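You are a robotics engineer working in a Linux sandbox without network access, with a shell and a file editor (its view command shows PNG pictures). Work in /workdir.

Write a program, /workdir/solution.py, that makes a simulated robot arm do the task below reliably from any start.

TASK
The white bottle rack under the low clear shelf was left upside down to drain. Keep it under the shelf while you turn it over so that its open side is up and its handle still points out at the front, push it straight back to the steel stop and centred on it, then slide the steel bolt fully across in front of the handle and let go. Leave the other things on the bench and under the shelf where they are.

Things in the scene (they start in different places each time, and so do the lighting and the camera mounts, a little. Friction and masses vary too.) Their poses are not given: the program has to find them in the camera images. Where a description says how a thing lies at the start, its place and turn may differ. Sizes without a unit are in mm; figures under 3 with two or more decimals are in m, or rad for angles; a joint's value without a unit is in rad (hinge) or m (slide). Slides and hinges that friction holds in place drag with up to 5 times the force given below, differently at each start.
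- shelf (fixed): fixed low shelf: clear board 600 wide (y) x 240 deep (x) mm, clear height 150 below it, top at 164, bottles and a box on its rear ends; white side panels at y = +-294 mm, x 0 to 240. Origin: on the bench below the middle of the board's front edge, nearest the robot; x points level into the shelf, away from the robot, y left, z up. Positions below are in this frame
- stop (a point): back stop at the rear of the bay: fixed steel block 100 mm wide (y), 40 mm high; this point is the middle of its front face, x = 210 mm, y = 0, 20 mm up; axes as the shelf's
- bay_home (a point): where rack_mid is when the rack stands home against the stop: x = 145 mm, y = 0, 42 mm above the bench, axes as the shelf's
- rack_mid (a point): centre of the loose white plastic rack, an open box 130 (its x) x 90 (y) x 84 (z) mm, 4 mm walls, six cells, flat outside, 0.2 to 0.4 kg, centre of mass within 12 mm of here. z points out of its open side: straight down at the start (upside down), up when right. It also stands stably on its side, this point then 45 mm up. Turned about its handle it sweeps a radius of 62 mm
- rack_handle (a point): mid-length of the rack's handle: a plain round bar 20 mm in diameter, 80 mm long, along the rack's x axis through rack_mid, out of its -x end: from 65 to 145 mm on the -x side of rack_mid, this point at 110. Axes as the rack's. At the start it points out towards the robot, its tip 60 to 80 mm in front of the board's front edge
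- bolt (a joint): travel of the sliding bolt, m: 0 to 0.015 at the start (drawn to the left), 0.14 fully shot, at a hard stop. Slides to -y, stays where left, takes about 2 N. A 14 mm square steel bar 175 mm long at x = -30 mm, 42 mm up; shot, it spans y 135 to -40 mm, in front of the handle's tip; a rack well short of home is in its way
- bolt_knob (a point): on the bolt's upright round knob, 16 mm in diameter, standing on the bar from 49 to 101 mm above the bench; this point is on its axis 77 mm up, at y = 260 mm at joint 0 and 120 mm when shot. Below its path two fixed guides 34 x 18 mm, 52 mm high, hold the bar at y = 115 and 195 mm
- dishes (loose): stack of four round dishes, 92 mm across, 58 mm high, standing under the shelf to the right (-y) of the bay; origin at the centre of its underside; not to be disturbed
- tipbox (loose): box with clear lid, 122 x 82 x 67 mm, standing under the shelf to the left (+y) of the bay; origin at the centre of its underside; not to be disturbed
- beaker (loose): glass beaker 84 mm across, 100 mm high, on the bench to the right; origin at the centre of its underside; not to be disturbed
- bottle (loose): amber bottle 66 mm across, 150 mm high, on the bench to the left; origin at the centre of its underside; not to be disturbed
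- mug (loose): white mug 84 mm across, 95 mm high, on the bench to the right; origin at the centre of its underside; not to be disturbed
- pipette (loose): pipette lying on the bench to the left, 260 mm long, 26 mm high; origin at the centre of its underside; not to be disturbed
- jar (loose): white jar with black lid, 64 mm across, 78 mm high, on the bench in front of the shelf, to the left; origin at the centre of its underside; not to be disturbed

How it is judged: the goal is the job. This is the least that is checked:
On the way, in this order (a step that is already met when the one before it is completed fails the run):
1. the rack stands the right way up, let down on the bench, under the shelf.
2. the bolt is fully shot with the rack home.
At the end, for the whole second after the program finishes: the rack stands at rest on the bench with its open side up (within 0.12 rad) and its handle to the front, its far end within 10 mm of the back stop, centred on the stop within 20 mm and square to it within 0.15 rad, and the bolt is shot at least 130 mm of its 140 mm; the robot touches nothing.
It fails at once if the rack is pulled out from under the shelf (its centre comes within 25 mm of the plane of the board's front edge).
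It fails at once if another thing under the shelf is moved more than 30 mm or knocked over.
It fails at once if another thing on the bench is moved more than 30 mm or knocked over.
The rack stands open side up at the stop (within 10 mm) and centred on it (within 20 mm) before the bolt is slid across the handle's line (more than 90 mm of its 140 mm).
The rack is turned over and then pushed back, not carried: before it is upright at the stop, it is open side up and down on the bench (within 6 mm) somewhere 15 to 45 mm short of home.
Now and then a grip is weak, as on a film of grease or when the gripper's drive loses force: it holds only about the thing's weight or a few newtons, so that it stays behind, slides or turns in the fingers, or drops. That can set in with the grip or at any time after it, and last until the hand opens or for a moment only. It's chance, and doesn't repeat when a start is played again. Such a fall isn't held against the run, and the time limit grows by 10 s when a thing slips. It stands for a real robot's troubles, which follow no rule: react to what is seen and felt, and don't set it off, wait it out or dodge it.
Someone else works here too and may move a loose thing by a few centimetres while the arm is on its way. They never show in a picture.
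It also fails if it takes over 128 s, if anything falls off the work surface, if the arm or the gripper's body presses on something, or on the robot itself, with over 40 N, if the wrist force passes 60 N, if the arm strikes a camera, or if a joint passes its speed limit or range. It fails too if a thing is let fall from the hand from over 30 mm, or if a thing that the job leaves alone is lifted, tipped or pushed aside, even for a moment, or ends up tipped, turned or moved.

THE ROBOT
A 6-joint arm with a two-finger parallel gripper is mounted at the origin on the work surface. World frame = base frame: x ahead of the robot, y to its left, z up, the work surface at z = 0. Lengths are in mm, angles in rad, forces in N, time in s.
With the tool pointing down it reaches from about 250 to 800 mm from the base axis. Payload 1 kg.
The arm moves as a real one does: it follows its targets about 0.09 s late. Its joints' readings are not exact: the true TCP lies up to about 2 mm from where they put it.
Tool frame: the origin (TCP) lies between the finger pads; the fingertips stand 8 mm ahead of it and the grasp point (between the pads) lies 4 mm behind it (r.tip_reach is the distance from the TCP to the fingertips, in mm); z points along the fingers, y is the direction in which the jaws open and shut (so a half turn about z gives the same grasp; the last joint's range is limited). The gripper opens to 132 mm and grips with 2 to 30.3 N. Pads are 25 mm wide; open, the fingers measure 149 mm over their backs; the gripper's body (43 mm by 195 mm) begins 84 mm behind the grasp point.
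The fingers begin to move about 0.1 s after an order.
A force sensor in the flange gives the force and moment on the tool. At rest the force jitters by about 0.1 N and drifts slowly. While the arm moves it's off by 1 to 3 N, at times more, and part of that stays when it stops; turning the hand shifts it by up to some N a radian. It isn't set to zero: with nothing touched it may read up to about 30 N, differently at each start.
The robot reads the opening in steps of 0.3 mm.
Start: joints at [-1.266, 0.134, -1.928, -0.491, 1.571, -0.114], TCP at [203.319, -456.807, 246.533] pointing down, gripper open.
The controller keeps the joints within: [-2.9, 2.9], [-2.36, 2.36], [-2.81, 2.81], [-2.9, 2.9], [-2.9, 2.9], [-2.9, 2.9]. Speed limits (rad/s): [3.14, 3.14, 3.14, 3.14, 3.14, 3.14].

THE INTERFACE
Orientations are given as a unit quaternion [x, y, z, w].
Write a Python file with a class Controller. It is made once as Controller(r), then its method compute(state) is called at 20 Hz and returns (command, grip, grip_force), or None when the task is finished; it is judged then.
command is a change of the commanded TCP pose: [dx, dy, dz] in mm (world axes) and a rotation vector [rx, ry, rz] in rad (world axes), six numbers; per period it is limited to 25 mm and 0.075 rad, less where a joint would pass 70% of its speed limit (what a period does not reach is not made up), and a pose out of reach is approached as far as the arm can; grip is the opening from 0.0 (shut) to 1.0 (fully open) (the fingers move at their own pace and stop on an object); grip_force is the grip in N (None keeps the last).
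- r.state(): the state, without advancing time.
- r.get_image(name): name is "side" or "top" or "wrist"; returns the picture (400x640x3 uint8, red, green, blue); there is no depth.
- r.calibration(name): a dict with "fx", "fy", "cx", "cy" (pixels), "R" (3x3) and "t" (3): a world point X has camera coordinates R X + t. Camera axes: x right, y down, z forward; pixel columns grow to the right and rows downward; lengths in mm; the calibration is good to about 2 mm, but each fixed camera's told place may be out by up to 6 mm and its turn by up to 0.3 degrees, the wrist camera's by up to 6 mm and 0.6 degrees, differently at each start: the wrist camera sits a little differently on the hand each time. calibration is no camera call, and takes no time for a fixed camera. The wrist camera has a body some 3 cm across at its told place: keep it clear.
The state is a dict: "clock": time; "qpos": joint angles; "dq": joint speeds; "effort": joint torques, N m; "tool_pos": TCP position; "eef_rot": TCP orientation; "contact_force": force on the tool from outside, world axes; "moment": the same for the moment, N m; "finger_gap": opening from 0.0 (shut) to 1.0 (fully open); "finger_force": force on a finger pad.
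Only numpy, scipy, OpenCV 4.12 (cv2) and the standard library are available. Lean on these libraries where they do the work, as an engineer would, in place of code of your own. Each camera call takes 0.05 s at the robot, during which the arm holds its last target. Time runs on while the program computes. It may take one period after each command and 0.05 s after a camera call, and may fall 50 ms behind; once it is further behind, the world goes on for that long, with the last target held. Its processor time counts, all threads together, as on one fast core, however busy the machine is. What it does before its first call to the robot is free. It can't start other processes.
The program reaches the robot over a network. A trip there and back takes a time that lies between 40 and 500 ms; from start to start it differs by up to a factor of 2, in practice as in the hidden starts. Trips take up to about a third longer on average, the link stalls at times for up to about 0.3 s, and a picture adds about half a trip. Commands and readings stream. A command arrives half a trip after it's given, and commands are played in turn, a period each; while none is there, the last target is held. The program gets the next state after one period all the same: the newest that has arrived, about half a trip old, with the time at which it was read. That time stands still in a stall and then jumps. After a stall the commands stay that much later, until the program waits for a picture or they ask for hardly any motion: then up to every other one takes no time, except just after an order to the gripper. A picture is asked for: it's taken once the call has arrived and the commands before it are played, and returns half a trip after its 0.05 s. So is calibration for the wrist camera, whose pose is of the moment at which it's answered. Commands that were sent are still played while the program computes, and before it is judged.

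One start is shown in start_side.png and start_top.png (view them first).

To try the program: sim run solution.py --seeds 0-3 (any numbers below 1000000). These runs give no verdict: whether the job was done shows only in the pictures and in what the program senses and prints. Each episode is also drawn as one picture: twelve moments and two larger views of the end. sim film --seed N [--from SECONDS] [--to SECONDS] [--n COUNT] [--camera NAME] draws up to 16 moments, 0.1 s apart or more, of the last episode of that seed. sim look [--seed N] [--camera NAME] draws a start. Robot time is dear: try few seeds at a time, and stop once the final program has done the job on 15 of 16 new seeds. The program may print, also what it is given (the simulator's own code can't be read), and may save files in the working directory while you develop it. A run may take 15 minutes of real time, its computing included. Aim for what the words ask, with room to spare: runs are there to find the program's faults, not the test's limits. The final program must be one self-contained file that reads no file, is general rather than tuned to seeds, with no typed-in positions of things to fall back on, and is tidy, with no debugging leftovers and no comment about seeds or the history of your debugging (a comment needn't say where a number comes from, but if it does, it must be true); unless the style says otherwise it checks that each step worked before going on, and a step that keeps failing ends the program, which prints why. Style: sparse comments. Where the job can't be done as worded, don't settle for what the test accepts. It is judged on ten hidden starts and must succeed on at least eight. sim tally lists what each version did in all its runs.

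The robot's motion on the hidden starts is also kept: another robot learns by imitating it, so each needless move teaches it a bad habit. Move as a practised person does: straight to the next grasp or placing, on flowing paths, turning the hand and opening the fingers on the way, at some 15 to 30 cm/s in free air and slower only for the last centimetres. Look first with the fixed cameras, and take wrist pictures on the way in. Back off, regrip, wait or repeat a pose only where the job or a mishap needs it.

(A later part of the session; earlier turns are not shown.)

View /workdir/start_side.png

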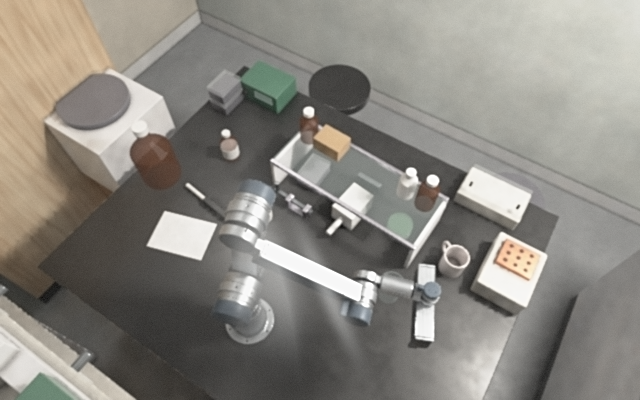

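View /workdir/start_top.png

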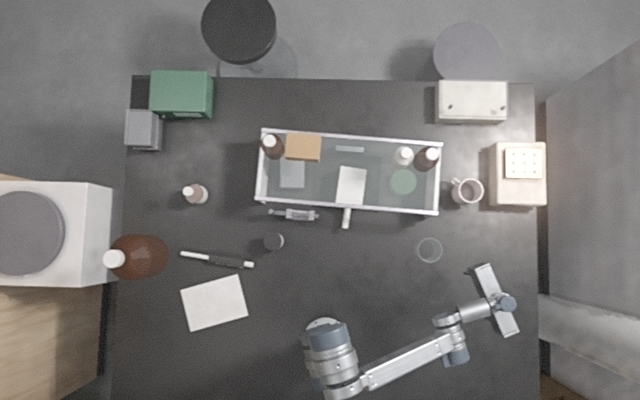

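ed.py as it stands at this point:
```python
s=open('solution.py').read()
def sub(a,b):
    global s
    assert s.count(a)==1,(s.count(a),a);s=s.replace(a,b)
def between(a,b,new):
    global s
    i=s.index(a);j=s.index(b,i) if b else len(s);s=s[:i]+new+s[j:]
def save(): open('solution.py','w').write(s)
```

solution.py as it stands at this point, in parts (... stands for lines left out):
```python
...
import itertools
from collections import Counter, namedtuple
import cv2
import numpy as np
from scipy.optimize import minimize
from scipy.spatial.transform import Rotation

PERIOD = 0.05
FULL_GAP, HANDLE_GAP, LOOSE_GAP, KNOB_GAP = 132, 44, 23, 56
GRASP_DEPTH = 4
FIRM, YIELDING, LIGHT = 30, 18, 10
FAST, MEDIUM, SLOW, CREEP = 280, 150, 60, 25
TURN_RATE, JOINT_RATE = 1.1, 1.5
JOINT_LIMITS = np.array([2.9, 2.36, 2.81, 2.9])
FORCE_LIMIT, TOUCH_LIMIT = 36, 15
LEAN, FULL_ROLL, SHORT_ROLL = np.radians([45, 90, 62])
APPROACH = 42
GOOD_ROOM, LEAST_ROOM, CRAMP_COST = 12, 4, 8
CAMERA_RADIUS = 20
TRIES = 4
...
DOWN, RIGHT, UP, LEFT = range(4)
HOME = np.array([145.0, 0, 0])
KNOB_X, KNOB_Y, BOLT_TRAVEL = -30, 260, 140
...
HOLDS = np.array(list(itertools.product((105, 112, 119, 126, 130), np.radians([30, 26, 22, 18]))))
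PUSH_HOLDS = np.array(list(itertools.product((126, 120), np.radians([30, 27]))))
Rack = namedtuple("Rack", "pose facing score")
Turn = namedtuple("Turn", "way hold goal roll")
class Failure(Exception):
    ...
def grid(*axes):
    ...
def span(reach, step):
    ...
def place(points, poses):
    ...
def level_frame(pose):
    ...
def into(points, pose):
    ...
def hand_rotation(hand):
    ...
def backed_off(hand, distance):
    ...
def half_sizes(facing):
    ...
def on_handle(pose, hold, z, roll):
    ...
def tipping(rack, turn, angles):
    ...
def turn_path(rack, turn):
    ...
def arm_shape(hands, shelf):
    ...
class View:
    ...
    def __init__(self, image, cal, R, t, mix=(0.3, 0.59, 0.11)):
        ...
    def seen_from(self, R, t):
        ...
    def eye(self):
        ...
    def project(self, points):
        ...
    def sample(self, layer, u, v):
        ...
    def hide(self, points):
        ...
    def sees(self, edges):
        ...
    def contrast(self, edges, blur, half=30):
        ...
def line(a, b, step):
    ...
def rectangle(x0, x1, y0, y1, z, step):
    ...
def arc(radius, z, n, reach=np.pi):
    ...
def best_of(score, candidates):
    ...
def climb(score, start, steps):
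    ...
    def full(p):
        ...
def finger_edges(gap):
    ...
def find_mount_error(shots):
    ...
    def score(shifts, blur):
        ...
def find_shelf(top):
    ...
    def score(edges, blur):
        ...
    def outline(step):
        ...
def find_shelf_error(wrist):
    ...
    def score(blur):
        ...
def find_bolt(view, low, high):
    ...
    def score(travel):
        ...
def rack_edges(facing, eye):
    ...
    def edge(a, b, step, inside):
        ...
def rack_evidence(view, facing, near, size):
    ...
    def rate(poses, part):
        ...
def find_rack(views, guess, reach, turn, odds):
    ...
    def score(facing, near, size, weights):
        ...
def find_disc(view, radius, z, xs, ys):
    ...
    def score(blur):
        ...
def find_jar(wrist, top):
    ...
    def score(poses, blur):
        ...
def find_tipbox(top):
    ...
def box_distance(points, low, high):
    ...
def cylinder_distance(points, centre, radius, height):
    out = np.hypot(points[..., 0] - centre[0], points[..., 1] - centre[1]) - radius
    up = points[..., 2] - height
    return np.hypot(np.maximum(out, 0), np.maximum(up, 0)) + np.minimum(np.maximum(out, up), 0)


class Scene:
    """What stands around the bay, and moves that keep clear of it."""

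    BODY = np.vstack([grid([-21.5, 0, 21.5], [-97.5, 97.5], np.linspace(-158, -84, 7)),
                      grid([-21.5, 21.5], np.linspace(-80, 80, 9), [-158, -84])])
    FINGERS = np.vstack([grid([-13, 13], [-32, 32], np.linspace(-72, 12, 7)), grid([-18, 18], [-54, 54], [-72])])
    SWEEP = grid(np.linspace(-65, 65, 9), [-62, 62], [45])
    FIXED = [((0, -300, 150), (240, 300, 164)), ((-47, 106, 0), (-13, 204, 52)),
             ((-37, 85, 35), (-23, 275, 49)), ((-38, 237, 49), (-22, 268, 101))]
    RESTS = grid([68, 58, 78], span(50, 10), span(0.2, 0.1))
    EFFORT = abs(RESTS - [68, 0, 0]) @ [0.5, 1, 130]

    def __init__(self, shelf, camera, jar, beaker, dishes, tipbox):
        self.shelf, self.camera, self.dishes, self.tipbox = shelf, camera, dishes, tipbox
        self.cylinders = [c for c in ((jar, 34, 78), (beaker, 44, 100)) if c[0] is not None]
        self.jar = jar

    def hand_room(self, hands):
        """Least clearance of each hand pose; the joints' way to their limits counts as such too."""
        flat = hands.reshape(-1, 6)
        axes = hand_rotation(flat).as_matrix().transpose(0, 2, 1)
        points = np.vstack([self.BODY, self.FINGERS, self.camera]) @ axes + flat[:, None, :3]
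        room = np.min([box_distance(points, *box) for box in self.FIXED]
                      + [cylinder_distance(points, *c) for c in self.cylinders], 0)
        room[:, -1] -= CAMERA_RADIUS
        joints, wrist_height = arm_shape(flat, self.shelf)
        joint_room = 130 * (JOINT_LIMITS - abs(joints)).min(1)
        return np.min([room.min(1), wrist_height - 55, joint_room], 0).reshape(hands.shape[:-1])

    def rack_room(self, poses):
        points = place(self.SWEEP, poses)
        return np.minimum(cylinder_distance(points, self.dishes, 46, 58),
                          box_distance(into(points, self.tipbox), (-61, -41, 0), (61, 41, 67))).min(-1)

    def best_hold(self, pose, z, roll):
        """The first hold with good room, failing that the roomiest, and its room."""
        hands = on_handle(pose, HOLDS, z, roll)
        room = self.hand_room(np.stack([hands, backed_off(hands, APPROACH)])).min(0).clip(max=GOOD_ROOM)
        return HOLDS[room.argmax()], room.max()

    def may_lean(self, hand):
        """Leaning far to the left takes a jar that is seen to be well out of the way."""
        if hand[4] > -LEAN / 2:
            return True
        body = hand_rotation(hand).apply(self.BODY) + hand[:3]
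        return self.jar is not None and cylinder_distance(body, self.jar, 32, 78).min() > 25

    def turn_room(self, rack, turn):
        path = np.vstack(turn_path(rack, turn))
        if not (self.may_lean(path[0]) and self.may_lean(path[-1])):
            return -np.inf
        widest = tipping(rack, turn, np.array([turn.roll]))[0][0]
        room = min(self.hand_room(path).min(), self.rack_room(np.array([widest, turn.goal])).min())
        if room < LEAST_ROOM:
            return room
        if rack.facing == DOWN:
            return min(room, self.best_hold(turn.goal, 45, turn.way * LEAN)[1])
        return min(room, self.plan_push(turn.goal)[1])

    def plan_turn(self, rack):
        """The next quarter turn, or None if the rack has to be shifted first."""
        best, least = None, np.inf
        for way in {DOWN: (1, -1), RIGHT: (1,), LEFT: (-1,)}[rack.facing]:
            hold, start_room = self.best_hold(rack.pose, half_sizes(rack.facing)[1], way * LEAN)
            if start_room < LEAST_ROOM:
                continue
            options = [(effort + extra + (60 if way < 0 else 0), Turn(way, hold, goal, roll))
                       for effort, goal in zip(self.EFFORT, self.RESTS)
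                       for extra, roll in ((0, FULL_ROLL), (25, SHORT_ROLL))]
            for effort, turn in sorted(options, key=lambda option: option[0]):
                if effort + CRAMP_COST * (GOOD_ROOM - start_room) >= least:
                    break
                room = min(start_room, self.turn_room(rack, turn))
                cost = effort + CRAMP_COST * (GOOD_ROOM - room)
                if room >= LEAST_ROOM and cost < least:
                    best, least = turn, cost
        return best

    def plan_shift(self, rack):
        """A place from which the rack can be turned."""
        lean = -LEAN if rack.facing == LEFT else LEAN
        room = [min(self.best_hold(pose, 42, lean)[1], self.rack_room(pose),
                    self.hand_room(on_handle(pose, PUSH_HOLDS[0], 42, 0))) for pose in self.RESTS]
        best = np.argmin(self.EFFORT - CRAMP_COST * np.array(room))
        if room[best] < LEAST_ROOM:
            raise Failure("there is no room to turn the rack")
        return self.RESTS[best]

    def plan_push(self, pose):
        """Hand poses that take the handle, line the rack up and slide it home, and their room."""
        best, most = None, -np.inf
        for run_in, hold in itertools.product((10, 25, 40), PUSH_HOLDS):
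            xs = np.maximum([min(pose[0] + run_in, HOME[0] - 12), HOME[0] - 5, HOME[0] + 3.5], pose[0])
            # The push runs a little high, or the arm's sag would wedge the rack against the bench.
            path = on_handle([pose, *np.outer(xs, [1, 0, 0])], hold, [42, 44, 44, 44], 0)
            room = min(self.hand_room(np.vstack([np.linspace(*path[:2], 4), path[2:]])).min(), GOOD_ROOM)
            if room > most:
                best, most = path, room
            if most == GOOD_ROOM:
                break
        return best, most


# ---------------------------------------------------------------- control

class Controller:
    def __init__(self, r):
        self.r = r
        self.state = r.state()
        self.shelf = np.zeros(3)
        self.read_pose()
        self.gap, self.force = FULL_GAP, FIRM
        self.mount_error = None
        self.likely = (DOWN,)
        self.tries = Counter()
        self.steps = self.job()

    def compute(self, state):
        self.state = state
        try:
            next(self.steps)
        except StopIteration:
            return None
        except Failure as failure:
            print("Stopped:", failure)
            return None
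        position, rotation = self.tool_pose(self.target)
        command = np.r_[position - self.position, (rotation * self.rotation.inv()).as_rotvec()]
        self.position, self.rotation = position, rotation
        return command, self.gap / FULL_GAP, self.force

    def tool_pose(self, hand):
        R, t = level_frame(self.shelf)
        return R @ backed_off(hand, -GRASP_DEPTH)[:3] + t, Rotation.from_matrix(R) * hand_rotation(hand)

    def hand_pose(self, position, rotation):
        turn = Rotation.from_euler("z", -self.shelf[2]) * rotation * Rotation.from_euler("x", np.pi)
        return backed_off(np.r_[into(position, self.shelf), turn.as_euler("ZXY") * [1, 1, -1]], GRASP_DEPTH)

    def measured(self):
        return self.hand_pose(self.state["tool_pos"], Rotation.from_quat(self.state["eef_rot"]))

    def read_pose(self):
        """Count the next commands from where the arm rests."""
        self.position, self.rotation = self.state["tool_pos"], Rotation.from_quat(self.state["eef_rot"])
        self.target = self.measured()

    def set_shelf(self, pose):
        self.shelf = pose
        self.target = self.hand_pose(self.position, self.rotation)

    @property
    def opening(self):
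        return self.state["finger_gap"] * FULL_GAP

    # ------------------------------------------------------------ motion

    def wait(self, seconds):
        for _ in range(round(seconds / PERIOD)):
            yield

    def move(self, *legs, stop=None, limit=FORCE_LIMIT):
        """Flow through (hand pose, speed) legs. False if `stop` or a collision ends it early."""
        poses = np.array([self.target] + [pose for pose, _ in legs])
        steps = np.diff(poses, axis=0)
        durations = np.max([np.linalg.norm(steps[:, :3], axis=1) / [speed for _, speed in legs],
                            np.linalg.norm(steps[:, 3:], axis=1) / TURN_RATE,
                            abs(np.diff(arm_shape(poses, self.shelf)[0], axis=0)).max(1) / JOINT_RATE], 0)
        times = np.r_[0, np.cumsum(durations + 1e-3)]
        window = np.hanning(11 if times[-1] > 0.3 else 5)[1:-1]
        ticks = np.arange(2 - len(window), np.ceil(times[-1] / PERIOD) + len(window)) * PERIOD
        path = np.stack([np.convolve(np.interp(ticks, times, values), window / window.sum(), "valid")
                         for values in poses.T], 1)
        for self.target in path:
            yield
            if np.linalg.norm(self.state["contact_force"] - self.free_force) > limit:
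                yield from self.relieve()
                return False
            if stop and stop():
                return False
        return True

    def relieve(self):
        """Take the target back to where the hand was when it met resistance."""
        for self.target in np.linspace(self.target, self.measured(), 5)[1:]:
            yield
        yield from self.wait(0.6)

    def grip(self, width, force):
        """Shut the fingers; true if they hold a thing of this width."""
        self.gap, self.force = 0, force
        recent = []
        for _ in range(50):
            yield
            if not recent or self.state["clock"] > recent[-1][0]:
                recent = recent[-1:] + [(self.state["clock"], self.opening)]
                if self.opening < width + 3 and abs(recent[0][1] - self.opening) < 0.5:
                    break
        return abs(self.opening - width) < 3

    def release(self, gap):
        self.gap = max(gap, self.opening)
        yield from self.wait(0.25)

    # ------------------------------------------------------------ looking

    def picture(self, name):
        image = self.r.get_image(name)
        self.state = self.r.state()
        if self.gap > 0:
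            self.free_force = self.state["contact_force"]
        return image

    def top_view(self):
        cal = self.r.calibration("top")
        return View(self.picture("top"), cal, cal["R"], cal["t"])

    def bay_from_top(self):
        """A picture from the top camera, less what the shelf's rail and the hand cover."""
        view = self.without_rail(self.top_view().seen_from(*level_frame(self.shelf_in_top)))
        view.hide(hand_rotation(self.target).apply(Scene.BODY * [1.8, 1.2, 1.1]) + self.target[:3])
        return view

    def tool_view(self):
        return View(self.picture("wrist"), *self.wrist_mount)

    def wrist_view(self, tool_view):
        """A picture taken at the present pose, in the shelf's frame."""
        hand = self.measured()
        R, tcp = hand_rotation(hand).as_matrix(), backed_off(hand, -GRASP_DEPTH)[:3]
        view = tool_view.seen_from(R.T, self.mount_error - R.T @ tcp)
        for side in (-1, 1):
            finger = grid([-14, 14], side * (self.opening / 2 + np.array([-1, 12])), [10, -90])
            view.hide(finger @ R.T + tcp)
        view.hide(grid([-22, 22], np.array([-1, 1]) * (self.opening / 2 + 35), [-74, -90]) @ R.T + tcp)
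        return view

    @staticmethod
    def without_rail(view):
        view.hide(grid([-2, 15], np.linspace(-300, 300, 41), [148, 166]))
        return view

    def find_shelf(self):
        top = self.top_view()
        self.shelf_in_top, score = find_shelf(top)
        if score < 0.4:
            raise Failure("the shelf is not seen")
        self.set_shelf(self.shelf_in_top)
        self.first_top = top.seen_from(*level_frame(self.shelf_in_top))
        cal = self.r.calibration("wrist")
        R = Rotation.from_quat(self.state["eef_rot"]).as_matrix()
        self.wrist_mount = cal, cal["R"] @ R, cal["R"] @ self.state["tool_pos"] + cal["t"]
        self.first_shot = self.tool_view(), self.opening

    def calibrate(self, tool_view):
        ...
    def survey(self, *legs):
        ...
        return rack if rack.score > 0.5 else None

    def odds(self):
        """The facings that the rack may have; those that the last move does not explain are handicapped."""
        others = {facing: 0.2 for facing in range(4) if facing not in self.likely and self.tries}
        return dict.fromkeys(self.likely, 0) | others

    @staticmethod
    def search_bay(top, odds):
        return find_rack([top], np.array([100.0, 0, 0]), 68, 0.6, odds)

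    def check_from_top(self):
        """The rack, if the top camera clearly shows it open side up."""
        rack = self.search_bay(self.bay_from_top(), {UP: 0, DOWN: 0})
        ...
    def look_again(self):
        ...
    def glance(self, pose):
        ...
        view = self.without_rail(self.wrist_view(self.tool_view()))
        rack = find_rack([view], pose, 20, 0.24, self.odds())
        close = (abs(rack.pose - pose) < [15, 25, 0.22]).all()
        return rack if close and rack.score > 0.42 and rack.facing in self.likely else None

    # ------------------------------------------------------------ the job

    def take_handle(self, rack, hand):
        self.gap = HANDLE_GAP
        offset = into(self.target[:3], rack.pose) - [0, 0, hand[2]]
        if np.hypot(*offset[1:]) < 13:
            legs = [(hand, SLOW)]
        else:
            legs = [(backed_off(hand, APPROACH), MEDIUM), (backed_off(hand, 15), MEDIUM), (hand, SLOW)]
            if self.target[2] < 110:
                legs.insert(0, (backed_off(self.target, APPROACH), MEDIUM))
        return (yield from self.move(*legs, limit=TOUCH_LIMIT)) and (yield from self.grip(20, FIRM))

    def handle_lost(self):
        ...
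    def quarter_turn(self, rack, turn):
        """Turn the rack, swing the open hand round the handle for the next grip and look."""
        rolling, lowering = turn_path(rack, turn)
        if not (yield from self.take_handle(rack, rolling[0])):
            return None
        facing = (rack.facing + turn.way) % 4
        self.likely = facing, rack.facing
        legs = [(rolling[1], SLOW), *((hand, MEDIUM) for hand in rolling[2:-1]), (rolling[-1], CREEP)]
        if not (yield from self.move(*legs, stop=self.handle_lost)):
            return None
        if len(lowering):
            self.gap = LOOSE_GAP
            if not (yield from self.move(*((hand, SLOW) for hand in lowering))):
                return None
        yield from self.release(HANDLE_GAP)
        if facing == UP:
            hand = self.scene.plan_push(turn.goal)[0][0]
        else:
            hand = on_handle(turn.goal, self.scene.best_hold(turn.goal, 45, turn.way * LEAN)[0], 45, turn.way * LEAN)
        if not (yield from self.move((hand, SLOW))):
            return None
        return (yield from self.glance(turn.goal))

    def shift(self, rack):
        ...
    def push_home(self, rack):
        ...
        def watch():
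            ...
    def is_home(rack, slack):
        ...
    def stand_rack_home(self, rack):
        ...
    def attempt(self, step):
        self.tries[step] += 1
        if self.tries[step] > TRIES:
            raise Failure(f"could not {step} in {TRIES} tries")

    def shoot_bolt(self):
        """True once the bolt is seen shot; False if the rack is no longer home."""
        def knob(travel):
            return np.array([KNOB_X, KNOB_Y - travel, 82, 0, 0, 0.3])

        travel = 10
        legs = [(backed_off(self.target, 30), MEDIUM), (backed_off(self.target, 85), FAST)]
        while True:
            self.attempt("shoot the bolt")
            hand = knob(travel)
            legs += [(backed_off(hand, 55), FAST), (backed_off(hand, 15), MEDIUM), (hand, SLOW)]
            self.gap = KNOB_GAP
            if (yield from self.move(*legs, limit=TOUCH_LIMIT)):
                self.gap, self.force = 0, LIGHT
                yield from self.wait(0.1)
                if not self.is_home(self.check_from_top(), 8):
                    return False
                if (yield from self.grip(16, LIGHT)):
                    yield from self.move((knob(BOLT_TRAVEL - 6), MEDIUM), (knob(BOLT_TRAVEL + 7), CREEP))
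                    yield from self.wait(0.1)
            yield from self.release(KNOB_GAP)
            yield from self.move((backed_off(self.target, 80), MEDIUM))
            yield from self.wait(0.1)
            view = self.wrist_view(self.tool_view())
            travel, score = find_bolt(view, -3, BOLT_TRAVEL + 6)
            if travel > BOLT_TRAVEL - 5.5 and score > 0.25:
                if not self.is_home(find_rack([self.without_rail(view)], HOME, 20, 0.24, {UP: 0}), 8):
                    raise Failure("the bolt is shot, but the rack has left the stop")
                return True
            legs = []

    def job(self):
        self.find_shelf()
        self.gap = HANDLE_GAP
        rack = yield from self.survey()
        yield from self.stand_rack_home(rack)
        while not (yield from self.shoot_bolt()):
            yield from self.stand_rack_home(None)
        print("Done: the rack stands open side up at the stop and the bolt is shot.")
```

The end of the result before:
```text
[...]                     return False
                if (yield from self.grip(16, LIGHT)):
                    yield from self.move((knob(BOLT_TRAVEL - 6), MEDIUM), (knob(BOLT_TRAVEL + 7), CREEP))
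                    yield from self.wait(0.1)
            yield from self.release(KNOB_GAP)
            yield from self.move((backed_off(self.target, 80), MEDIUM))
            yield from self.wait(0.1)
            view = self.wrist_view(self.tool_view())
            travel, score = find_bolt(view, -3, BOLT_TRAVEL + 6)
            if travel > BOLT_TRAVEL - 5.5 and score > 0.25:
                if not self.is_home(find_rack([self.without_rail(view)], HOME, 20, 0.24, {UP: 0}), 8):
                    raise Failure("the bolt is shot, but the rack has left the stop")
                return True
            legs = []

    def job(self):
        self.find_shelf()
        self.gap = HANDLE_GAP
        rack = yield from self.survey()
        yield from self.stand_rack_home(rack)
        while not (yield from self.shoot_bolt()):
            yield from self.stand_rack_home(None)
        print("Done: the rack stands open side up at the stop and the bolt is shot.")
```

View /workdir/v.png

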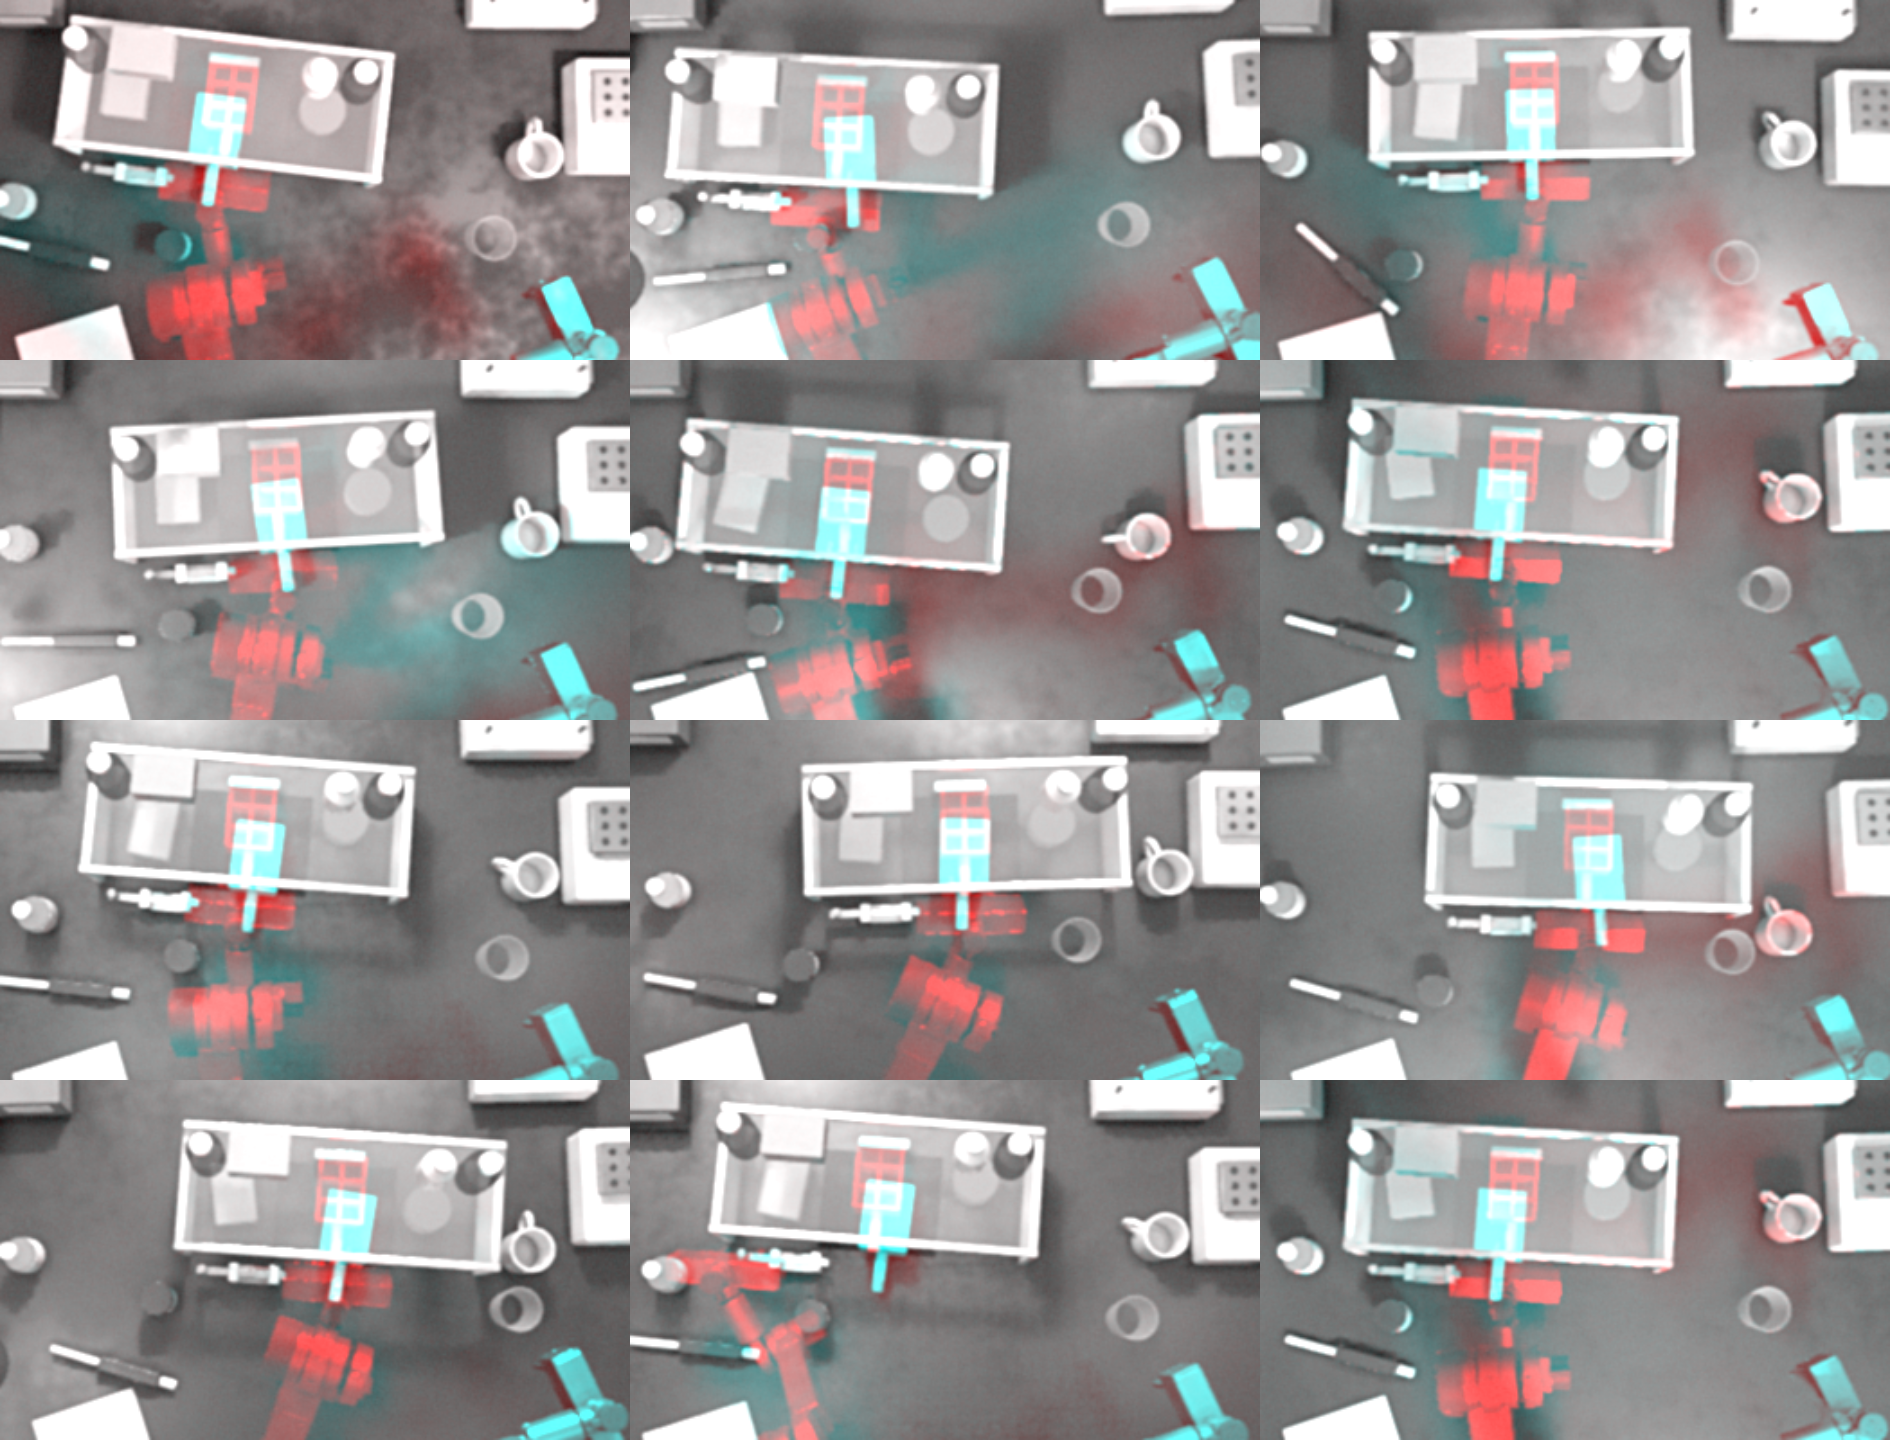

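```bash
cd /workdir; python3 - <<'E'
from ed import *
sub("            return np.array([KNOB_X, KNOB_Y - travel, 82, 0, 0, 0.3])","            # High on the knob, so that the hand's body passes over the bottle on the bench.\n            return np.array([KNOB_X, KNOB_Y - travel, 93, 0, 0, 0.22])")
sub("(backed_off(self.target, 85), FAST)","(backed_off(self.target, 95), FAST)")
sub("(backed_off(hand, 55), FAST)","(backed_off(hand, 45), FAST)")
sub("backed_off(self.target, 80), MEDIUM","backed_off(self.target, 65), MEDIUM")
sub('''        self.mount_error = None
        self.likely = (DOWN,)
''','''        self.free_force = self.state["contact_force"]
        self.shelf_in_top = self.first_top = self.first_shot = None
        self.wrist_mount = self.mount_error = self.scene = None
        self.likely, self.touched = (DOWN,), False
''')
sub("if facing not in self.likely and self.tries}","if facing not in self.likely and self.touched}")
sub('''    def take_handle(self, rack, hand):
        self.gap = HANDLE_GAP
''','''    def take_handle(self, rack, hand):
        self.gap, self.touched = HANDLE_GAP, True
''')
sub("def find_shelf(self):","def first_look(self):");sub("self.find_shelf()","self.first_look()")
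sub('''in {TRIES} tries")
''','''in {TRIES} tries")
        if self.tries[step] > 1:
            print(f"Trying again to {step}.")
''')
sub('''            hand = on_handle(turn.goal, self.scene.best_hold(turn.goal, 45, turn.way * LEAN)[0], 45, turn.way * LEAN)
''','''            lean = turn.way * LEAN
            hand = on_handle(turn.goal, self.scene.best_hold(turn.goal, 45, lean)[0], 45, lean)
''')
sub('''    def wait(self, seconds):''','''    @staticmethod
    def wait(seconds):''')
sub('''        for self.target in path:
''','''        for pose in path:
            self.target = pose
''')
sub('''        for self.target in np.linspace(self.target, self.measured(), 5)[1:]:
''','''        for pose in np.linspace(self.target, self.measured(), 5)[1:]:
            self.target = pose
''')
sub("FAST, MEDIUM, SLOW, CREEP = 280, 150, 60, 25","FAST, MEDIUM, SLOW, CREEP = 280, 150, 60, 25  # mm/s")
sub("= 1.1, 1.5","= 1.1, 1.5  # rad/s")
sub("= 30, 18, 10","= 30, 18, 10  # grip, N")
sub("= 36, 15","= 36, 15  # N")
save()
E
sed -n '1,/^# -* control/p' solution.py; sim run solution.py --seeds 300-307 | grep -v printed
```

```text
"""Turn the rack over under the shelf, push it to the stop and shoot the bolt.

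The hand is too wide to roll half a turn near the bench, so the rack is turned
about its handle in two quarter turns and rests on its side in between. Where
there is no room for the hand to lean over at the end of a turn, the rack is
rolled just past its balance point and guided down between loose fingers.

Lengths are in mm. Unless said otherwise, poses are in the shelf's frame: a
level pose is (x, y, yaw), a hand pose is (x, y, z, yaw, roll, pitch) of the
grasp point. Positive roll leans the hand to the right, positive pitch back.
"""
import itertools
from collections import Counter, namedtuple

import cv2
import numpy as np
from scipy.optimize import minimize
from scipy.spatial.transform import Rotation

PERIOD = 0.05
FULL_GAP, HANDLE_GAP, LOOSE_GAP, KNOB_GAP = 132, 44, 23, 56
GRASP_DEPTH = 4
FIRM, YIELDING, LIGHT = 30, 18, 10  # grip, N
FAST, MEDIUM, SLOW, CREEP = 280, 150, 60, 25  # mm/s
TURN_RATE, JOINT_RATE = 1.1, 1.5  # rad/s
JOINT_LIMITS = np.array([2.9, 2.36, 2.81, 2.9])
FORCE_LIMIT, TOUCH_LIMIT = 36, 15  # N
LEAN, FULL_ROLL, SHORT_ROLL = np.radians([45, 90, 62])
APPROACH = 42
GOOD_ROOM, LEAST_ROOM, CRAMP_COST = 12, 4, 8
CAMERA_RADIUS = 20
TRIES = 4

# Which way the rack's open side faces; a quarter turn from right to left adds one.
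DOWN, RIGHT, UP, LEFT = range(4)
HOME = np.array([145.0, 0, 0])
KNOB_X, KNOB_Y, BOLT_TRAVEL = -30, 260, 140

# A hold on the handle is (distance from the rack's centre, pitch); the best come first.
HOLDS = np.array(list(itertools.product((105, 112, 119, 126, 130), np.radians([30, 26, 22, 18]))))
PUSH_HOLDS = np.array(list(itertools.product((126, 120), np.radians([30, 27]))))

Rack = namedtuple("Rack", "pose facing score")
Turn = namedtuple("Turn", "way hold goal roll")


class Failure(Exception):
    pass


# ---------------------------------------------------------------- geometry

def grid(*axes):
    return np.array(list(itertools.product(*axes)), float)


def span(reach, step):
    n = int(reach / step)
    return np.arange(-n, n + 1) * step


def place(points, poses):
    """Points of a level frame, for each of its poses."""
    poses = np.asarray(poses, np.float32)
    shape = poses.shape[:-1] + (1,) * (points.ndim - 1)
    x, y, yaw = (poses[..., i].reshape(shape) for i in range(3))
    c, s = np.cos(yaw), np.sin(yaw)
    px, py, pz = np.moveaxis(points, -1, 0)
    return np.stack(np.broadcast_arrays(x + c * px - s * py, y + s * px + c * py, pz), -1)


def level_frame(pose):
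    return Rotation.from_euler("z", pose[2]).as_matrix(), np.array([pose[0], pose[1], 0])


def into(points, pose):
    R, t = level_frame(pose)
    return (points - t) @ R


def hand_rotation(hand):
    return Rotation.from_euler("ZXY", hand[..., 3:] * [1, 1, -1]) * Rotation.from_euler("x", np.pi)


def backed_off(hand, distance):
    out = np.array(hand, float)
    out[..., :3] -= distance * hand_rotation(out).apply([0, 0, 1])
    return out


def half_sizes(facing):
    """Half width and half height of the rack as it stands."""
    return (42, 45) if facing in (RIGHT, LEFT) else (45, 42)


def on_handle(pose, hold, z, roll):
    x, y, yaw = np.moveaxis(np.asarray(pose, float), -1, 0)
    lever, pitch = np.moveaxis(hold, -1, 0)
    parts = x - lever * np.cos(yaw), y - lever * np.sin(yaw), z, yaw, roll, pitch
    return np.stack(np.broadcast_arrays(*parts), -1)


def tipping(rack, turn, angles):
    """Poses and heights of the rack as it tips over one edge to come to rest at the goal."""
    wide, high = half_sizes(rack.facing)
    # The edge skids back a little, so the rack travels less far than if it rolled cleanly.
    short = 0.8 * (high * (1 - np.sin(angles)) + wide * np.cos(angles))
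    sideways = turn.way * np.array([np.sin(turn.goal[2]), -np.cos(turn.goal[2]), 0])
    return turn.goal + np.outer(short, sideways), high * np.cos(angles) + wide * np.sin(angles)


def turn_path(rack, turn):
    """Hand poses that roll the held rack just off the bench, and those that then guide it down."""
    part = np.r_[0, np.linspace(0, 1, 9), 1]
    poses, z = tipping(rack, turn, part * turn.roll)
    z[1:-1] += np.linspace(9, 5, 9)
    rolls = turn.way * (LEAN - part * turn.roll)
    rolling = on_handle(rack.pose + np.outer(part, poses[-1] - rack.pose), turn.hold, z, rolls)
    if turn.roll == FULL_ROLL:
        return rolling, rolling[:0]
    poses, z = tipping(rack, turn, np.linspace(turn.roll, FULL_ROLL, 4))
    return rolling, on_handle(poses, turn.hold, z, np.linspace(rolls[-1], 0, 4))[1:]


def arm_shape(hands, shelf):
    """Angles of joints 1 to 4 and the height of joint 4 for hand poses (n, 6)."""
    shoulder_height, upper, fore, link, reach, offset = 250.8, 362.9, 331.3, 156.2, 207.6, 56.8
    R, t = level_frame(shelf)
    axis = hand_rotation(hands).apply([0, 0, 1]) @ R.T
    x, y, z = (hands[:, :3] @ R.T + t - (reach - GRASP_DEPTH) * axis).T
    base = np.arctan2(y, x) - np.arcsin(offset / np.hypot(x, y))
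    tilt = np.arctan2(-axis[:, 2], axis[:, 0] * np.cos(base) + axis[:, 1] * np.sin(base))
    out = x * np.cos(base) + y * np.sin(base) - link * np.sin(tilt)
    up = z - link * np.cos(tilt) - shoulder_height
    elbow = np.arccos(np.clip((out ** 2 + up ** 2 - upper ** 2 - fore ** 2) / (2 * upper * fore), -1, 1))
    shoulder = np.arctan2(out, up) - np.arctan2(fore * np.sin(elbow), upper + fore * np.cos(elbow))
    return np.stack([base, shoulder, -elbow, tilt - shoulder - elbow], 1), up + shoulder_height


# ---------------------------------------------------------------- vision

class View:
    """A picture and its camera: a point X has camera coordinates R X + t."""

    def __init__(self, image, cal, R, t, mix=(0.3, 0.59, 0.11)):
        self.image, self.cal, self.R, self.t = image, cal, R, t
        self.grey = np.float32(image) @ np.float32(mix)
        self.clear = np.ones_like(self.grey)
        self.slopes = {}

    def seen_from(self, R, t):
        """The same picture, for points given in a frame with pose R, t."""
        return View(self.image, self.cal, self.R @ R, self.R @ t + self.t)

    @property
    def eye(self):
        return -self.R.T @ self.t

    def project(self, points):
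        p = points.reshape(-1, 3) @ self.R.T.astype(np.float32) + self.t.astype(np.float32)
        p = p.reshape(points.shape)
        c, depth = self.cal, np.maximum(p[..., 2], 1)
        return c["fx"] * p[..., 0] / depth + c["cx"], c["fy"] * p[..., 1] / depth + c["cy"]

    def sample(self, layer, u, v):
        maps = [np.asarray(a, np.float32).reshape(-1, u.shape[-1]) for a in (u, v)]
        return cv2.remap(layer, *maps, cv2.INTER_LINEAR).reshape(u.shape + layer.shape[2:])

    def hide(self, points):
        """Ignore the part of the picture that a convex thing covers."""
        points = points[points @ self.R[2] + self.t[2] > 5]
        hull = cv2.convexHull(np.stack(self.project(points), -1).astype(np.int32))
        cv2.fillConvexPoly(self.clear, hull, 0)
        self.slopes = {}

    def sees(self, edges):
        return self.sample(self.clear, *self.project(edges[..., 0, :]))

    def contrast(self, edges, blur, half=30):
        """Strength (-1..1) of edge elements (..., 2, 3); positive if the right side is brighter."""
        if blur not in self.slopes:
            slope = np.dstack(np.gradient(cv2.GaussianBlur(self.grey, (0, 0), blur))[::-1])
            self.slopes[blur] = np.float32(slope * self.clear[..., None] * 2.5 * np.hypot(blur, 0.8))
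        u, v = self.project(edges)
        du, dv = u[..., 1] - u[..., 0], v[..., 1] - v[..., 0]
        slope = self.sample(self.slopes[blur], u[..., 0], v[..., 0])
        step = (slope[..., 1] * du - slope[..., 0] * dv) / (np.hypot(du, dv) + 1e-6)
        return step / (np.abs(step) + half)


def line(a, b, step):
    a, b = np.array(a, float), np.array(b, float)
    length = np.linalg.norm(b - a)
    n = max(2, round(length / step))
    p = a + np.outer((np.arange(n) + 0.5) / n, b - a)
    return np.stack([p, p + (b - a) / length], 1).astype(np.float32)


def rectangle(x0, x1, y0, y1, z, step):
    """Edge elements that run clockwise seen from above, so that the inside is on their right."""
    corners = [(x0, y0, z), (x0, y1, z), (x1, y1, z), (x1, y0, z)]
    return np.concatenate([line(a, b, step) for a, b in zip(corners, corners[1:] + corners[:1])])


def arc(radius, z, n, reach=np.pi):
    a = -reach * (2 * (np.arange(n) + 0.5) / n - 1)
    a = np.stack([a, a - 0.02], 1)
    return np.stack([radius * np.cos(a), radius * np.sin(a), np.full_like(a, z)], -1).astype(np.float32)


def best_of(score, candidates):
    chunks = np.array_split(candidates, len(candidates) // 1000 + 1)
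    return candidates[np.concatenate([score(c) for c in chunks]).argmax()]


def climb(score, start, steps):
    """Local maximum of score over the first len(steps) parameters."""
    n = len(steps)

    def full(p):
        return start + np.r_[p * steps, np.zeros(len(start) - n)]

    fit = minimize(lambda p: -score(full(p)[None])[0], np.zeros(n), method="Nelder-Mead",
                   options=dict(initial_simplex=np.eye(n + 1, n, -1), xatol=0.1, fatol=1e-3, maxfev=80))
    return full(fit.x), -fit.fun


def finger_edges(gap):
    edges = []
    for side in (-1, 1):
        face, seam, back = side * (gap / 2 + np.array([0.2, 2.7, 7.7]))
        edges += [line([11.5, face, 7.7], [-11.5, face, 7.7], 2),
                  line([-11.5, face, 7.7], [-11.5, face, -36], 2.5),
                  line([11.5, seam, 7.7], [11.5, seam, -36], 4),
                  line([12, seam, 8], [12, back, 8], 1.2),
                  line([12, back, 8], [12.4, back + side * 0.8, -30], 3.5)]
    return np.concatenate(edges)


def find_mount_error(shots):
    """Where the fingers appear less where they are, from (tool-frame view, gap) pairs."""
    models = [(view, finger_edges(gap)) for view, gap in shots]

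    def score(shifts, blur):
        shifts = np.float32(shifts)[:, None, None]
        return sum(abs(view.contrast(edges + shifts, blur)).mean(1) for view, edges in models)

    start = best_of(lambda s: score(s, 1.5), grid(span(8, 1), span(8, 1), span(6, 2)))
    return climb(lambda s: score(s, 0.8), start, [1, 1, 1])[0]


def find_shelf(top):
    """World pose of the shelf by the outline of its board."""
    def score(edges, blur):
        return lambda poses: top.contrast(place(edges, poses), blur).mean(1)

    def outline(step):
        return np.concatenate([rectangle(0, 240, -300, 300, 164, step),
                               line([13, 280, 164], [13, -280, 164], step)])

    poses = grid(np.arange(360, 660, 10), span(260, 12), span(0.42, 0.035))
    pose = best_of(score(rectangle(0, 240, -300, 300, 164, 45), 2), poses)
    pose = best_of(score(outline(20), 1), pose + grid(span(12, 3), span(12, 3), span(0.03, 0.01)))
    return climb(score(outline(10), 0.7), pose, [2, 2, 0.005])


def find_shelf_error(wrist):
    """Pose of the shelf in its assumed frame, by the bolt's guides and the board's front rail."""
    guides = np.concatenate([rectangle(-47, -13, y - 9, y + 9, 52, 3) for y in (115, 195)])
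    rail = np.concatenate([line([x, -150, z], [x, 200, z], 12) for x, z in ((12, 164), (0, 150))])

    def score(blur):
        return lambda poses: (abs(wrist.contrast(place(guides, poses), blur)).mean(1)
                              + abs(wrist.contrast(place(rail, poses), blur)).mean(1) / 2
                              - (poses[:, 2] / 0.04) ** 2)

    start = best_of(score(1.5), grid(span(21, 1.5), span(21, 1.5), span(0.008, 0.008)))
    return climb(score(0.8), start, [1, 1, 0.003])


def find_bolt(view, low, high):
    """Travel of the bolt by the top of its knob and the free part of its bar."""
    knob = arc(8, 101, 20) + np.float32([KNOB_X, KNOB_Y, 0])
    end = line([-23, 100, 49], [-37, 100, 49], 1.4)

    def score(travel):
        shift = np.float32(travel * [0, -1, 0])[:, None, None]
        return sum(abs(view.contrast(edges + shift, 1.2)).mean(1) for edges in (knob, end)) / 2

    travel = best_of(score, np.arange(low, high, 0.5)[:, None])
    return travel[0], score(travel[None])[0]


def rack_edges(facing, eye):
    """The rack's outline, creases and cell walls as seen from `eye`; bright sides on the right."""
    wide, high = half_sizes(facing)
    half, mid = np.array([65, wide, high]), np.array([0, 0, high])
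    eye, axes = eye - mid, np.eye(3)

    def edge(a, b, step, inside):
        if np.cross(b - a, inside - a) @ (eye - a) > 0:
            a, b = b, a
        return line(a + mid, b + mid, step)

    outline, creases, cells = [], [], []
    for (i, j), si, sj in itertools.product(((0, 1), (0, 2), (1, 2)), (-1, 1), (-1, 1)):
        faces = int(si * eye[i] > half[i]) + int(sj * eye[j] > half[j])
        if faces:
            centre, along = half * (si * axes[i] + sj * axes[j]), half * axes[3 - i - j]
            (outline if faces == 1 else creases).append(edge(centre - along, centre + along, 7, 0))
    towards = eye * [0, 1, 1] / np.hypot(*eye[1:])
    across, tip, shaft = np.cross(axes[0], towards), -145 * axes[0], -72 * axes[0]
    outline += [edge(tip + side * across, shaft + side * across, 5, shaft) for side in (-10, 10)]
    rim = tip + towards * (-8.5 if eye[0] < tip[0] else 8.5)
    outline.append(edge(rim - 7 * across, rim + 7 * across, 1.5, shaft))

    normal = np.array([[0, 0, -1], [0, -1, 0], [0, 0, 1], [0, 1, 0]])[facing]
    if (eye - 42 * normal) @ normal > 0.25 * np.linalg.norm(eye):
        u, v = axes[0], np.cross(axes[0], normal)
        thick = max(1.8, np.linalg.norm(eye) / 450)
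        walls = [(4 * u, 54 * u, v), (-20.3 * u, 32 * v, u), (20.3 * u, 32 * v, u)]
        for (centre, along, side), sign in itertools.product(walls, (-1, 1)):
            centre = centre + 30 * normal
            beside = centre + sign * thick * side
            cells.append(edge(beside - along, beside + along, 6, centre))
    return [np.concatenate(part) if part else None for part in (outline, creases, cells)]


def rack_evidence(view, facing, near, size):
    """Function that rates poses close to `near` by the rack's outline, creases and cells."""
    parts = rack_edges(facing, into(view.eye, near))
    counts = [None if edges is None else max(view.sees(place(edges, near)).sum(), least)
              for edges, least in zip(parts, (40, 15, 25))]
    blur = round(max(0.8, size * view.cal["fx"] / np.linalg.norm(view.eye - [0, 0, 45])), 1)

    def rate(poses, part):
        if parts[part] is None:
            return np.zeros(len(poses))
        step = view.contrast(place(parts[part], poses), blur, (30, 15, 10)[part])
        return (np.maximum(step, -0.4 * step), abs(step), step)[part].sum(1) / counts[part]

    return rate, parts[2] is not None


def find_rack(views, guess, reach, turn, odds):
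    """Best pose within `reach` mm and `turn` rad of the guess; `odds` maps facings to handicaps."""
    def score(facing, near, size, weights):
        rates = [rack_evidence(view, facing, near, size)[0] for view in views]
        return lambda poses: sum(weight * rate(poses, part) for rate in rates
                                 for part, weight in enumerate(weights) if weight) / len(views)

    # The search turns the rack about the root of its handle, the part that is seen best.
    step = 6 if reach > 30 else 4
    offsets = grid(span(reach, step), span(reach, step), span(turn, step / 66))
    offsets[:, 1] += 65 * offsets[:, 2]
    rough = best_of(score(next(iter(odds)), guess, 0.65 * step, [1]), guess + offsets)
    nearby = rough + grid(span(10, 2), span(8, 2), span(0.06, 0.02))
    fits = []
    for facing, handicap in odds.items():
        pose = best_of(score(facing, rough, 1.2, [1, 0.2, 0.5]), nearby)
        pose, _ = climb(score(facing, pose, 0.6, [1, 0.2, 0.5]), pose, [1, 1, 0.01])
        evidence = [rack_evidence(view, facing, pose, 0.6) for view in views]
        outline, creases = (np.mean([rate(pose[None], part) for rate, _ in evidence]) for part in (0, 1))
        cells = [rate(pose[None], 2)[0] - 0.15 for rate, in_view in evidence if in_view]
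        fits.append((outline + 0.2 * creases + sum(cells) - handicap, Rack(pose, facing, outline)))
    return max(fits, key=lambda fit: fit[0])[1]


def find_disc(view, radius, z, xs, ys):
    rim = arc(radius, z, 32)

    def score(blur):
        return lambda poses: abs(view.contrast(place(rim, poses), blur, 20)).mean(1)

    start = best_of(score(1.2), grid(np.arange(*xs, 3), np.arange(*ys, 3), [0]))
    return climb(score(0.8), start, [1.5, 1.5])


def find_jar(wrist, top):
    """Place of the jar, chiefly by the dark band that the side of its lid makes."""
    lid = arc(32, 78, 24)
    rims = (lid, 0), (arc(32, 78, 14, 1.1), 1), (arc(32, 63, 14, 1.1), -1), (arc(31, 0, 12, 1.1), 0)

    def score(poses, blur):
        dx, dy = (wrist.eye[:2] - poses[:, :2]).T
        poses = np.c_[poses[:, :2], np.arctan2(dy, dx)]
        total = abs(top.contrast(place(lid, poses), 0.8, 15)).mean(1)
        for rim, sign in rims:
            edges = place(rim, poses)
            step = wrist.contrast(edges, blur, 10)
            total += (sign * step if sign else abs(step)).mean(1) / wrist.sees(edges).mean(1).clip(0.5)
        return total / 5

    start = best_of(lambda p: score(p, 1.8), grid(np.arange(-220, -50, 3), np.arange(-20, 360, 3), [0]))
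    return climb(lambda p: score(p, 1), start, [1.5, 1.5])


def find_tipbox(top):
    edges = rectangle(-61, 61, -41, 41, 67, 10)
    poses = grid(np.arange(60, 181, 4), np.arange(105, 245, 4), span(0.4, 0.08))
    pose = best_of(lambda p: top.contrast(place(edges, p), 1.2, 15).mean(1), poses)
    return climb(lambda p: top.contrast(place(edges, p), 0.8, 15).mean(1), pose, [2, 2, 0.03])


# ---------------------------------------------------------------- planning

def box_distance(points, low, high):
    beyond = np.maximum(np.subtract(low, points), np.subtract(points, high))
    return np.linalg.norm(np.maximum(beyond, 0), axis=-1) + np.minimum(beyond.max(-1), 0)


def cylinder_distance(points, centre, radius, height):
    out = np.hypot(points[..., 0] - centre[0], points[..., 1] - centre[1]) - radius
    up = points[..., 2] - height
    return np.hypot(np.maximum(out, 0), np.maximum(up, 0)) + np.minimum(np.maximum(out, up), 0)


class Scene:
    """What stands around the bay, and moves that keep clear of it."""

    BODY = np.vstack([grid([-21.5, 0, 21.5], [-97.5, 97.5], np.linspace(-158, -84, 7)),
                      grid([-21.5, 21.5], np.linspace(-80, 80, 9), [-158, -84])])
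    FINGERS = np.vstack([grid([-13, 13], [-32, 32], np.linspace(-72, 12, 7)), grid([-18, 18], [-54, 54], [-72])])
    SWEEP = grid(np.linspace(-65, 65, 9), [-62, 62], [45])
    FIXED = [((0, -300, 150), (240, 300, 164)), ((-47, 106, 0), (-13, 204, 52)),
             ((-37, 85, 35), (-23, 275, 49)), ((-38, 237, 49), (-22, 268, 101))]
    RESTS = grid([68, 58, 78], span(50, 10), span(0.2, 0.1))
    EFFORT = abs(RESTS - [68, 0, 0]) @ [0.5, 1, 130]

    def __init__(self, shelf, camera, jar, beaker, dishes, tipbox):
        self.shelf, self.camera, self.dishes, self.tipbox = shelf, camera, dishes, tipbox
        self.cylinders = [c for c in ((jar, 34, 78), (beaker, 44, 100)) if c[0] is not None]
        self.jar = jar

    def hand_room(self, hands):
        """Least clearance of each hand pose; the joints' way to their limits counts as such too."""
        flat = hands.reshape(-1, 6)
        axes = hand_rotation(flat).as_matrix().transpose(0, 2, 1)
        points = np.vstack([self.BODY, self.FINGERS, self.camera]) @ axes + flat[:, None, :3]
        room = np.min([box_distance(points, *box) for box in self.FIXED]
                      + [cylinder_distance(points, *c) for c in self.cylinders], 0)
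        room[:, -1] -= CAMERA_RADIUS
        joints, wrist_height = arm_shape(flat, self.shelf)
        joint_room = 130 * (JOINT_LIMITS - abs(joints)).min(1)
        return np.min([room.min(1), wrist_height - 55, joint_room], 0).reshape(hands.shape[:-1])

    def rack_room(self, poses):
        points = place(self.SWEEP, poses)
        return np.minimum(cylinder_distance(points, self.dishes, 46, 58),
                          box_distance(into(points, self.tipbox), (-61, -41, 0), (61, 41, 67))).min(-1)

    def best_hold(self, pose, z, roll):
        """The first hold with good room, failing that the roomiest, and its room."""
        hands = on_handle(pose, HOLDS, z, roll)
        room = self.hand_room(np.stack([hands, backed_off(hands, APPROACH)])).min(0).clip(max=GOOD_ROOM)
        return HOLDS[room.argmax()], room.max()

    def may_lean(self, hand):
        """Leaning far to the left takes a jar that is seen to be well out of the way."""
        if hand[4] > -LEAN / 2:
            return True
        body = hand_rotation(hand).apply(self.BODY) + hand[:3]
        return self.jar is not None and cylinder_distance(body, self.jar, 32, 78).min() > 25

    def turn_room(self, rack, turn):
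        path = np.vstack(turn_path(rack, turn))
        if not (self.may_lean(path[0]) and self.may_lean(path[-1])):
            return -np.inf
        widest = tipping(rack, turn, np.array([turn.roll]))[0][0]
        room = min(self.hand_room(path).min(), self.rack_room(np.array([widest, turn.goal])).min())
        if room < LEAST_ROOM:
            return room
        if rack.facing == DOWN:
            return min(room, self.best_hold(turn.goal, 45, turn.way * LEAN)[1])
        return min(room, self.plan_push(turn.goal)[1])

    def plan_turn(self, rack):
        """The next quarter turn, or None if the rack has to be shifted first."""
        best, least = None, np.inf
        for way in {DOWN: (1, -1), RIGHT: (1,), LEFT: (-1,)}[rack.facing]:
            hold, start_room = self.best_hold(rack.pose, half_sizes(rack.facing)[1], way * LEAN)
            if start_room < LEAST_ROOM:
                continue
            options = [(effort + extra + (60 if way < 0 else 0), Turn(way, hold, goal, roll))
                       for effort, goal in zip(self.EFFORT, self.RESTS)
                       for extra, roll in ((0, FULL_ROLL), (25, SHORT_ROLL))]
            for effort, turn in sorted(options, key=lambda option: option[0]):
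                if effort + CRAMP_COST * (GOOD_ROOM - start_room) >= least:
                    break
                room = min(start_room, self.turn_room(rack, turn))
                cost = effort + CRAMP_COST * (GOOD_ROOM - room)
                if room >= LEAST_ROOM and cost < least:
                    best, least = turn, cost
        return best

    def plan_shift(self, rack):
        """A place from which the rack can be turned."""
        lean = -LEAN if rack.facing == LEFT else LEAN
        room = [min(self.best_hold(pose, 42, lean)[1], self.rack_room(pose),
                    self.hand_room(on_handle(pose, PUSH_HOLDS[0], 42, 0))) for pose in self.RESTS]
        best = np.argmin(self.EFFORT - CRAMP_COST * np.array(room))
        if room[best] < LEAST_ROOM:
            raise Failure("there is no room to turn the rack")
        return self.RESTS[best]

    def plan_push(self, pose):
        """Hand poses that take the handle, line the rack up and slide it home, and their room."""
        best, most = None, -np.inf
        for run_in, hold in itertools.product((10, 25, 40), PUSH_HOLDS):
            xs = np.maximum([min(pose[0] + run_in, HOME[0] - 12), HOME[0] - 5, HOME[0] + 3.5], pose[0])
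            # The push runs a little high, or the arm's sag would wedge the rack against the bench.
            path = on_handle([pose, *np.outer(xs, [1, 0, 0])], hold, [42, 44, 44, 44], 0)
            room = min(self.hand_room(np.vstack([np.linspace(*path[:2], 4), path[2:]])).min(), GOOD_ROOM)
            if room > most:
                best, most = path, room
            if most == GOOD_ROOM:
                break
        return best, most


# ---------------------------------------------------------------- control
seed 300: ran (27.15 s, 0.72 s of it while the program computed)
  peaks (forces smoothed over 0.04 s; joint_speed as a share of its limit): {'wrist_N': 24.61, 'joint_speed': 0.39}
    Done: the rack stands open side up at the stop and the bolt is shot.
seed 301: ran (29.17 s, 0.8 s of it while the program computed)
  peaks (forces smoothed over 0.04 s; joint_speed as a share of its limit): {'wrist_N': 22.19, 'joint_speed': 0.48}
    Done: the rack stands open side up at the stop and the bolt is shot.
seed 302: ran (27.72 s, 0.73 s of it while the program computed)
  peaks (forces smoothed over 0.04 s; joint_speed as a share of its limit): {'wrist_N': 25.85, 'joint_speed': 0.39}
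    Done: the rack stands open side up at the stop and the bolt is shot.
seed 303: ran (26.93 s, 0.76 s of it while the program computed)
  peaks (forces smoothed over 0.04 s; joint_speed as a share of its limit): {'wrist_N': 26.62, 'joint_speed': 0.41}
    Done: the rack stands open side up at the stop and the bolt is shot.
seed 304: ran (26.97 s, 0.73 s of it while the program computed)
  peaks (forces smoothed over 0.04 s; joint_speed as a share of its limit): {'wrist_N': 25.76, 'joint_speed': 0.52}
    Done: the rack stands open side up at the stop and the bolt is shot.
seed 305: ran (28.49 s, 0.74 s of it while the program computed)
  peaks (forces smoothed over 0.04 s; joint_speed as a share of its limit): {'wrist_N': 19.71, 'joint_speed': 0.51}
    Done: the rack stands open side up at the stop and the bolt is shot.
seed 306: ran (30.02 s, 0.72 s of it while the program computed)
  peaks (forces smoothed over 0.04 s; joint_speed as a share of its limit): {'wrist_N': 24.03, 'joint_speed': 0.56}
    Done: the rack stands open side up at the stop and the bolt is shot.
seed 307: ran (28.83 s, 0.76 s of it while the program computed)
  peaks (forces smoothed over 0.04 s; joint_speed as a share of its limit): {'wrist_N': 20.37, 'joint_speed': 0.38}
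    Done: the rack stands open side up at the stop and the bolt is shot.
seed 300 drawn, picture: /workdir/pics/film_38_300.png
seed 301 drawn, picture: /workdir/pics/film_38_301.png
seed 302 drawn, picture: /workdir/pics/film_38_302.png
seed 303 drawn, picture: /workdir/pics/film_38_303.png
seed 304 drawn, picture: /workdir/pics/film_38_304.png
seed 305 drawn, picture: /workdir/pics/film_38_305.png
seed 306 drawn, picture: /workdir/pics/film_38_306.png
seed 307 drawn, picture: /workdir/pics/film_38_307.png
8 run
```

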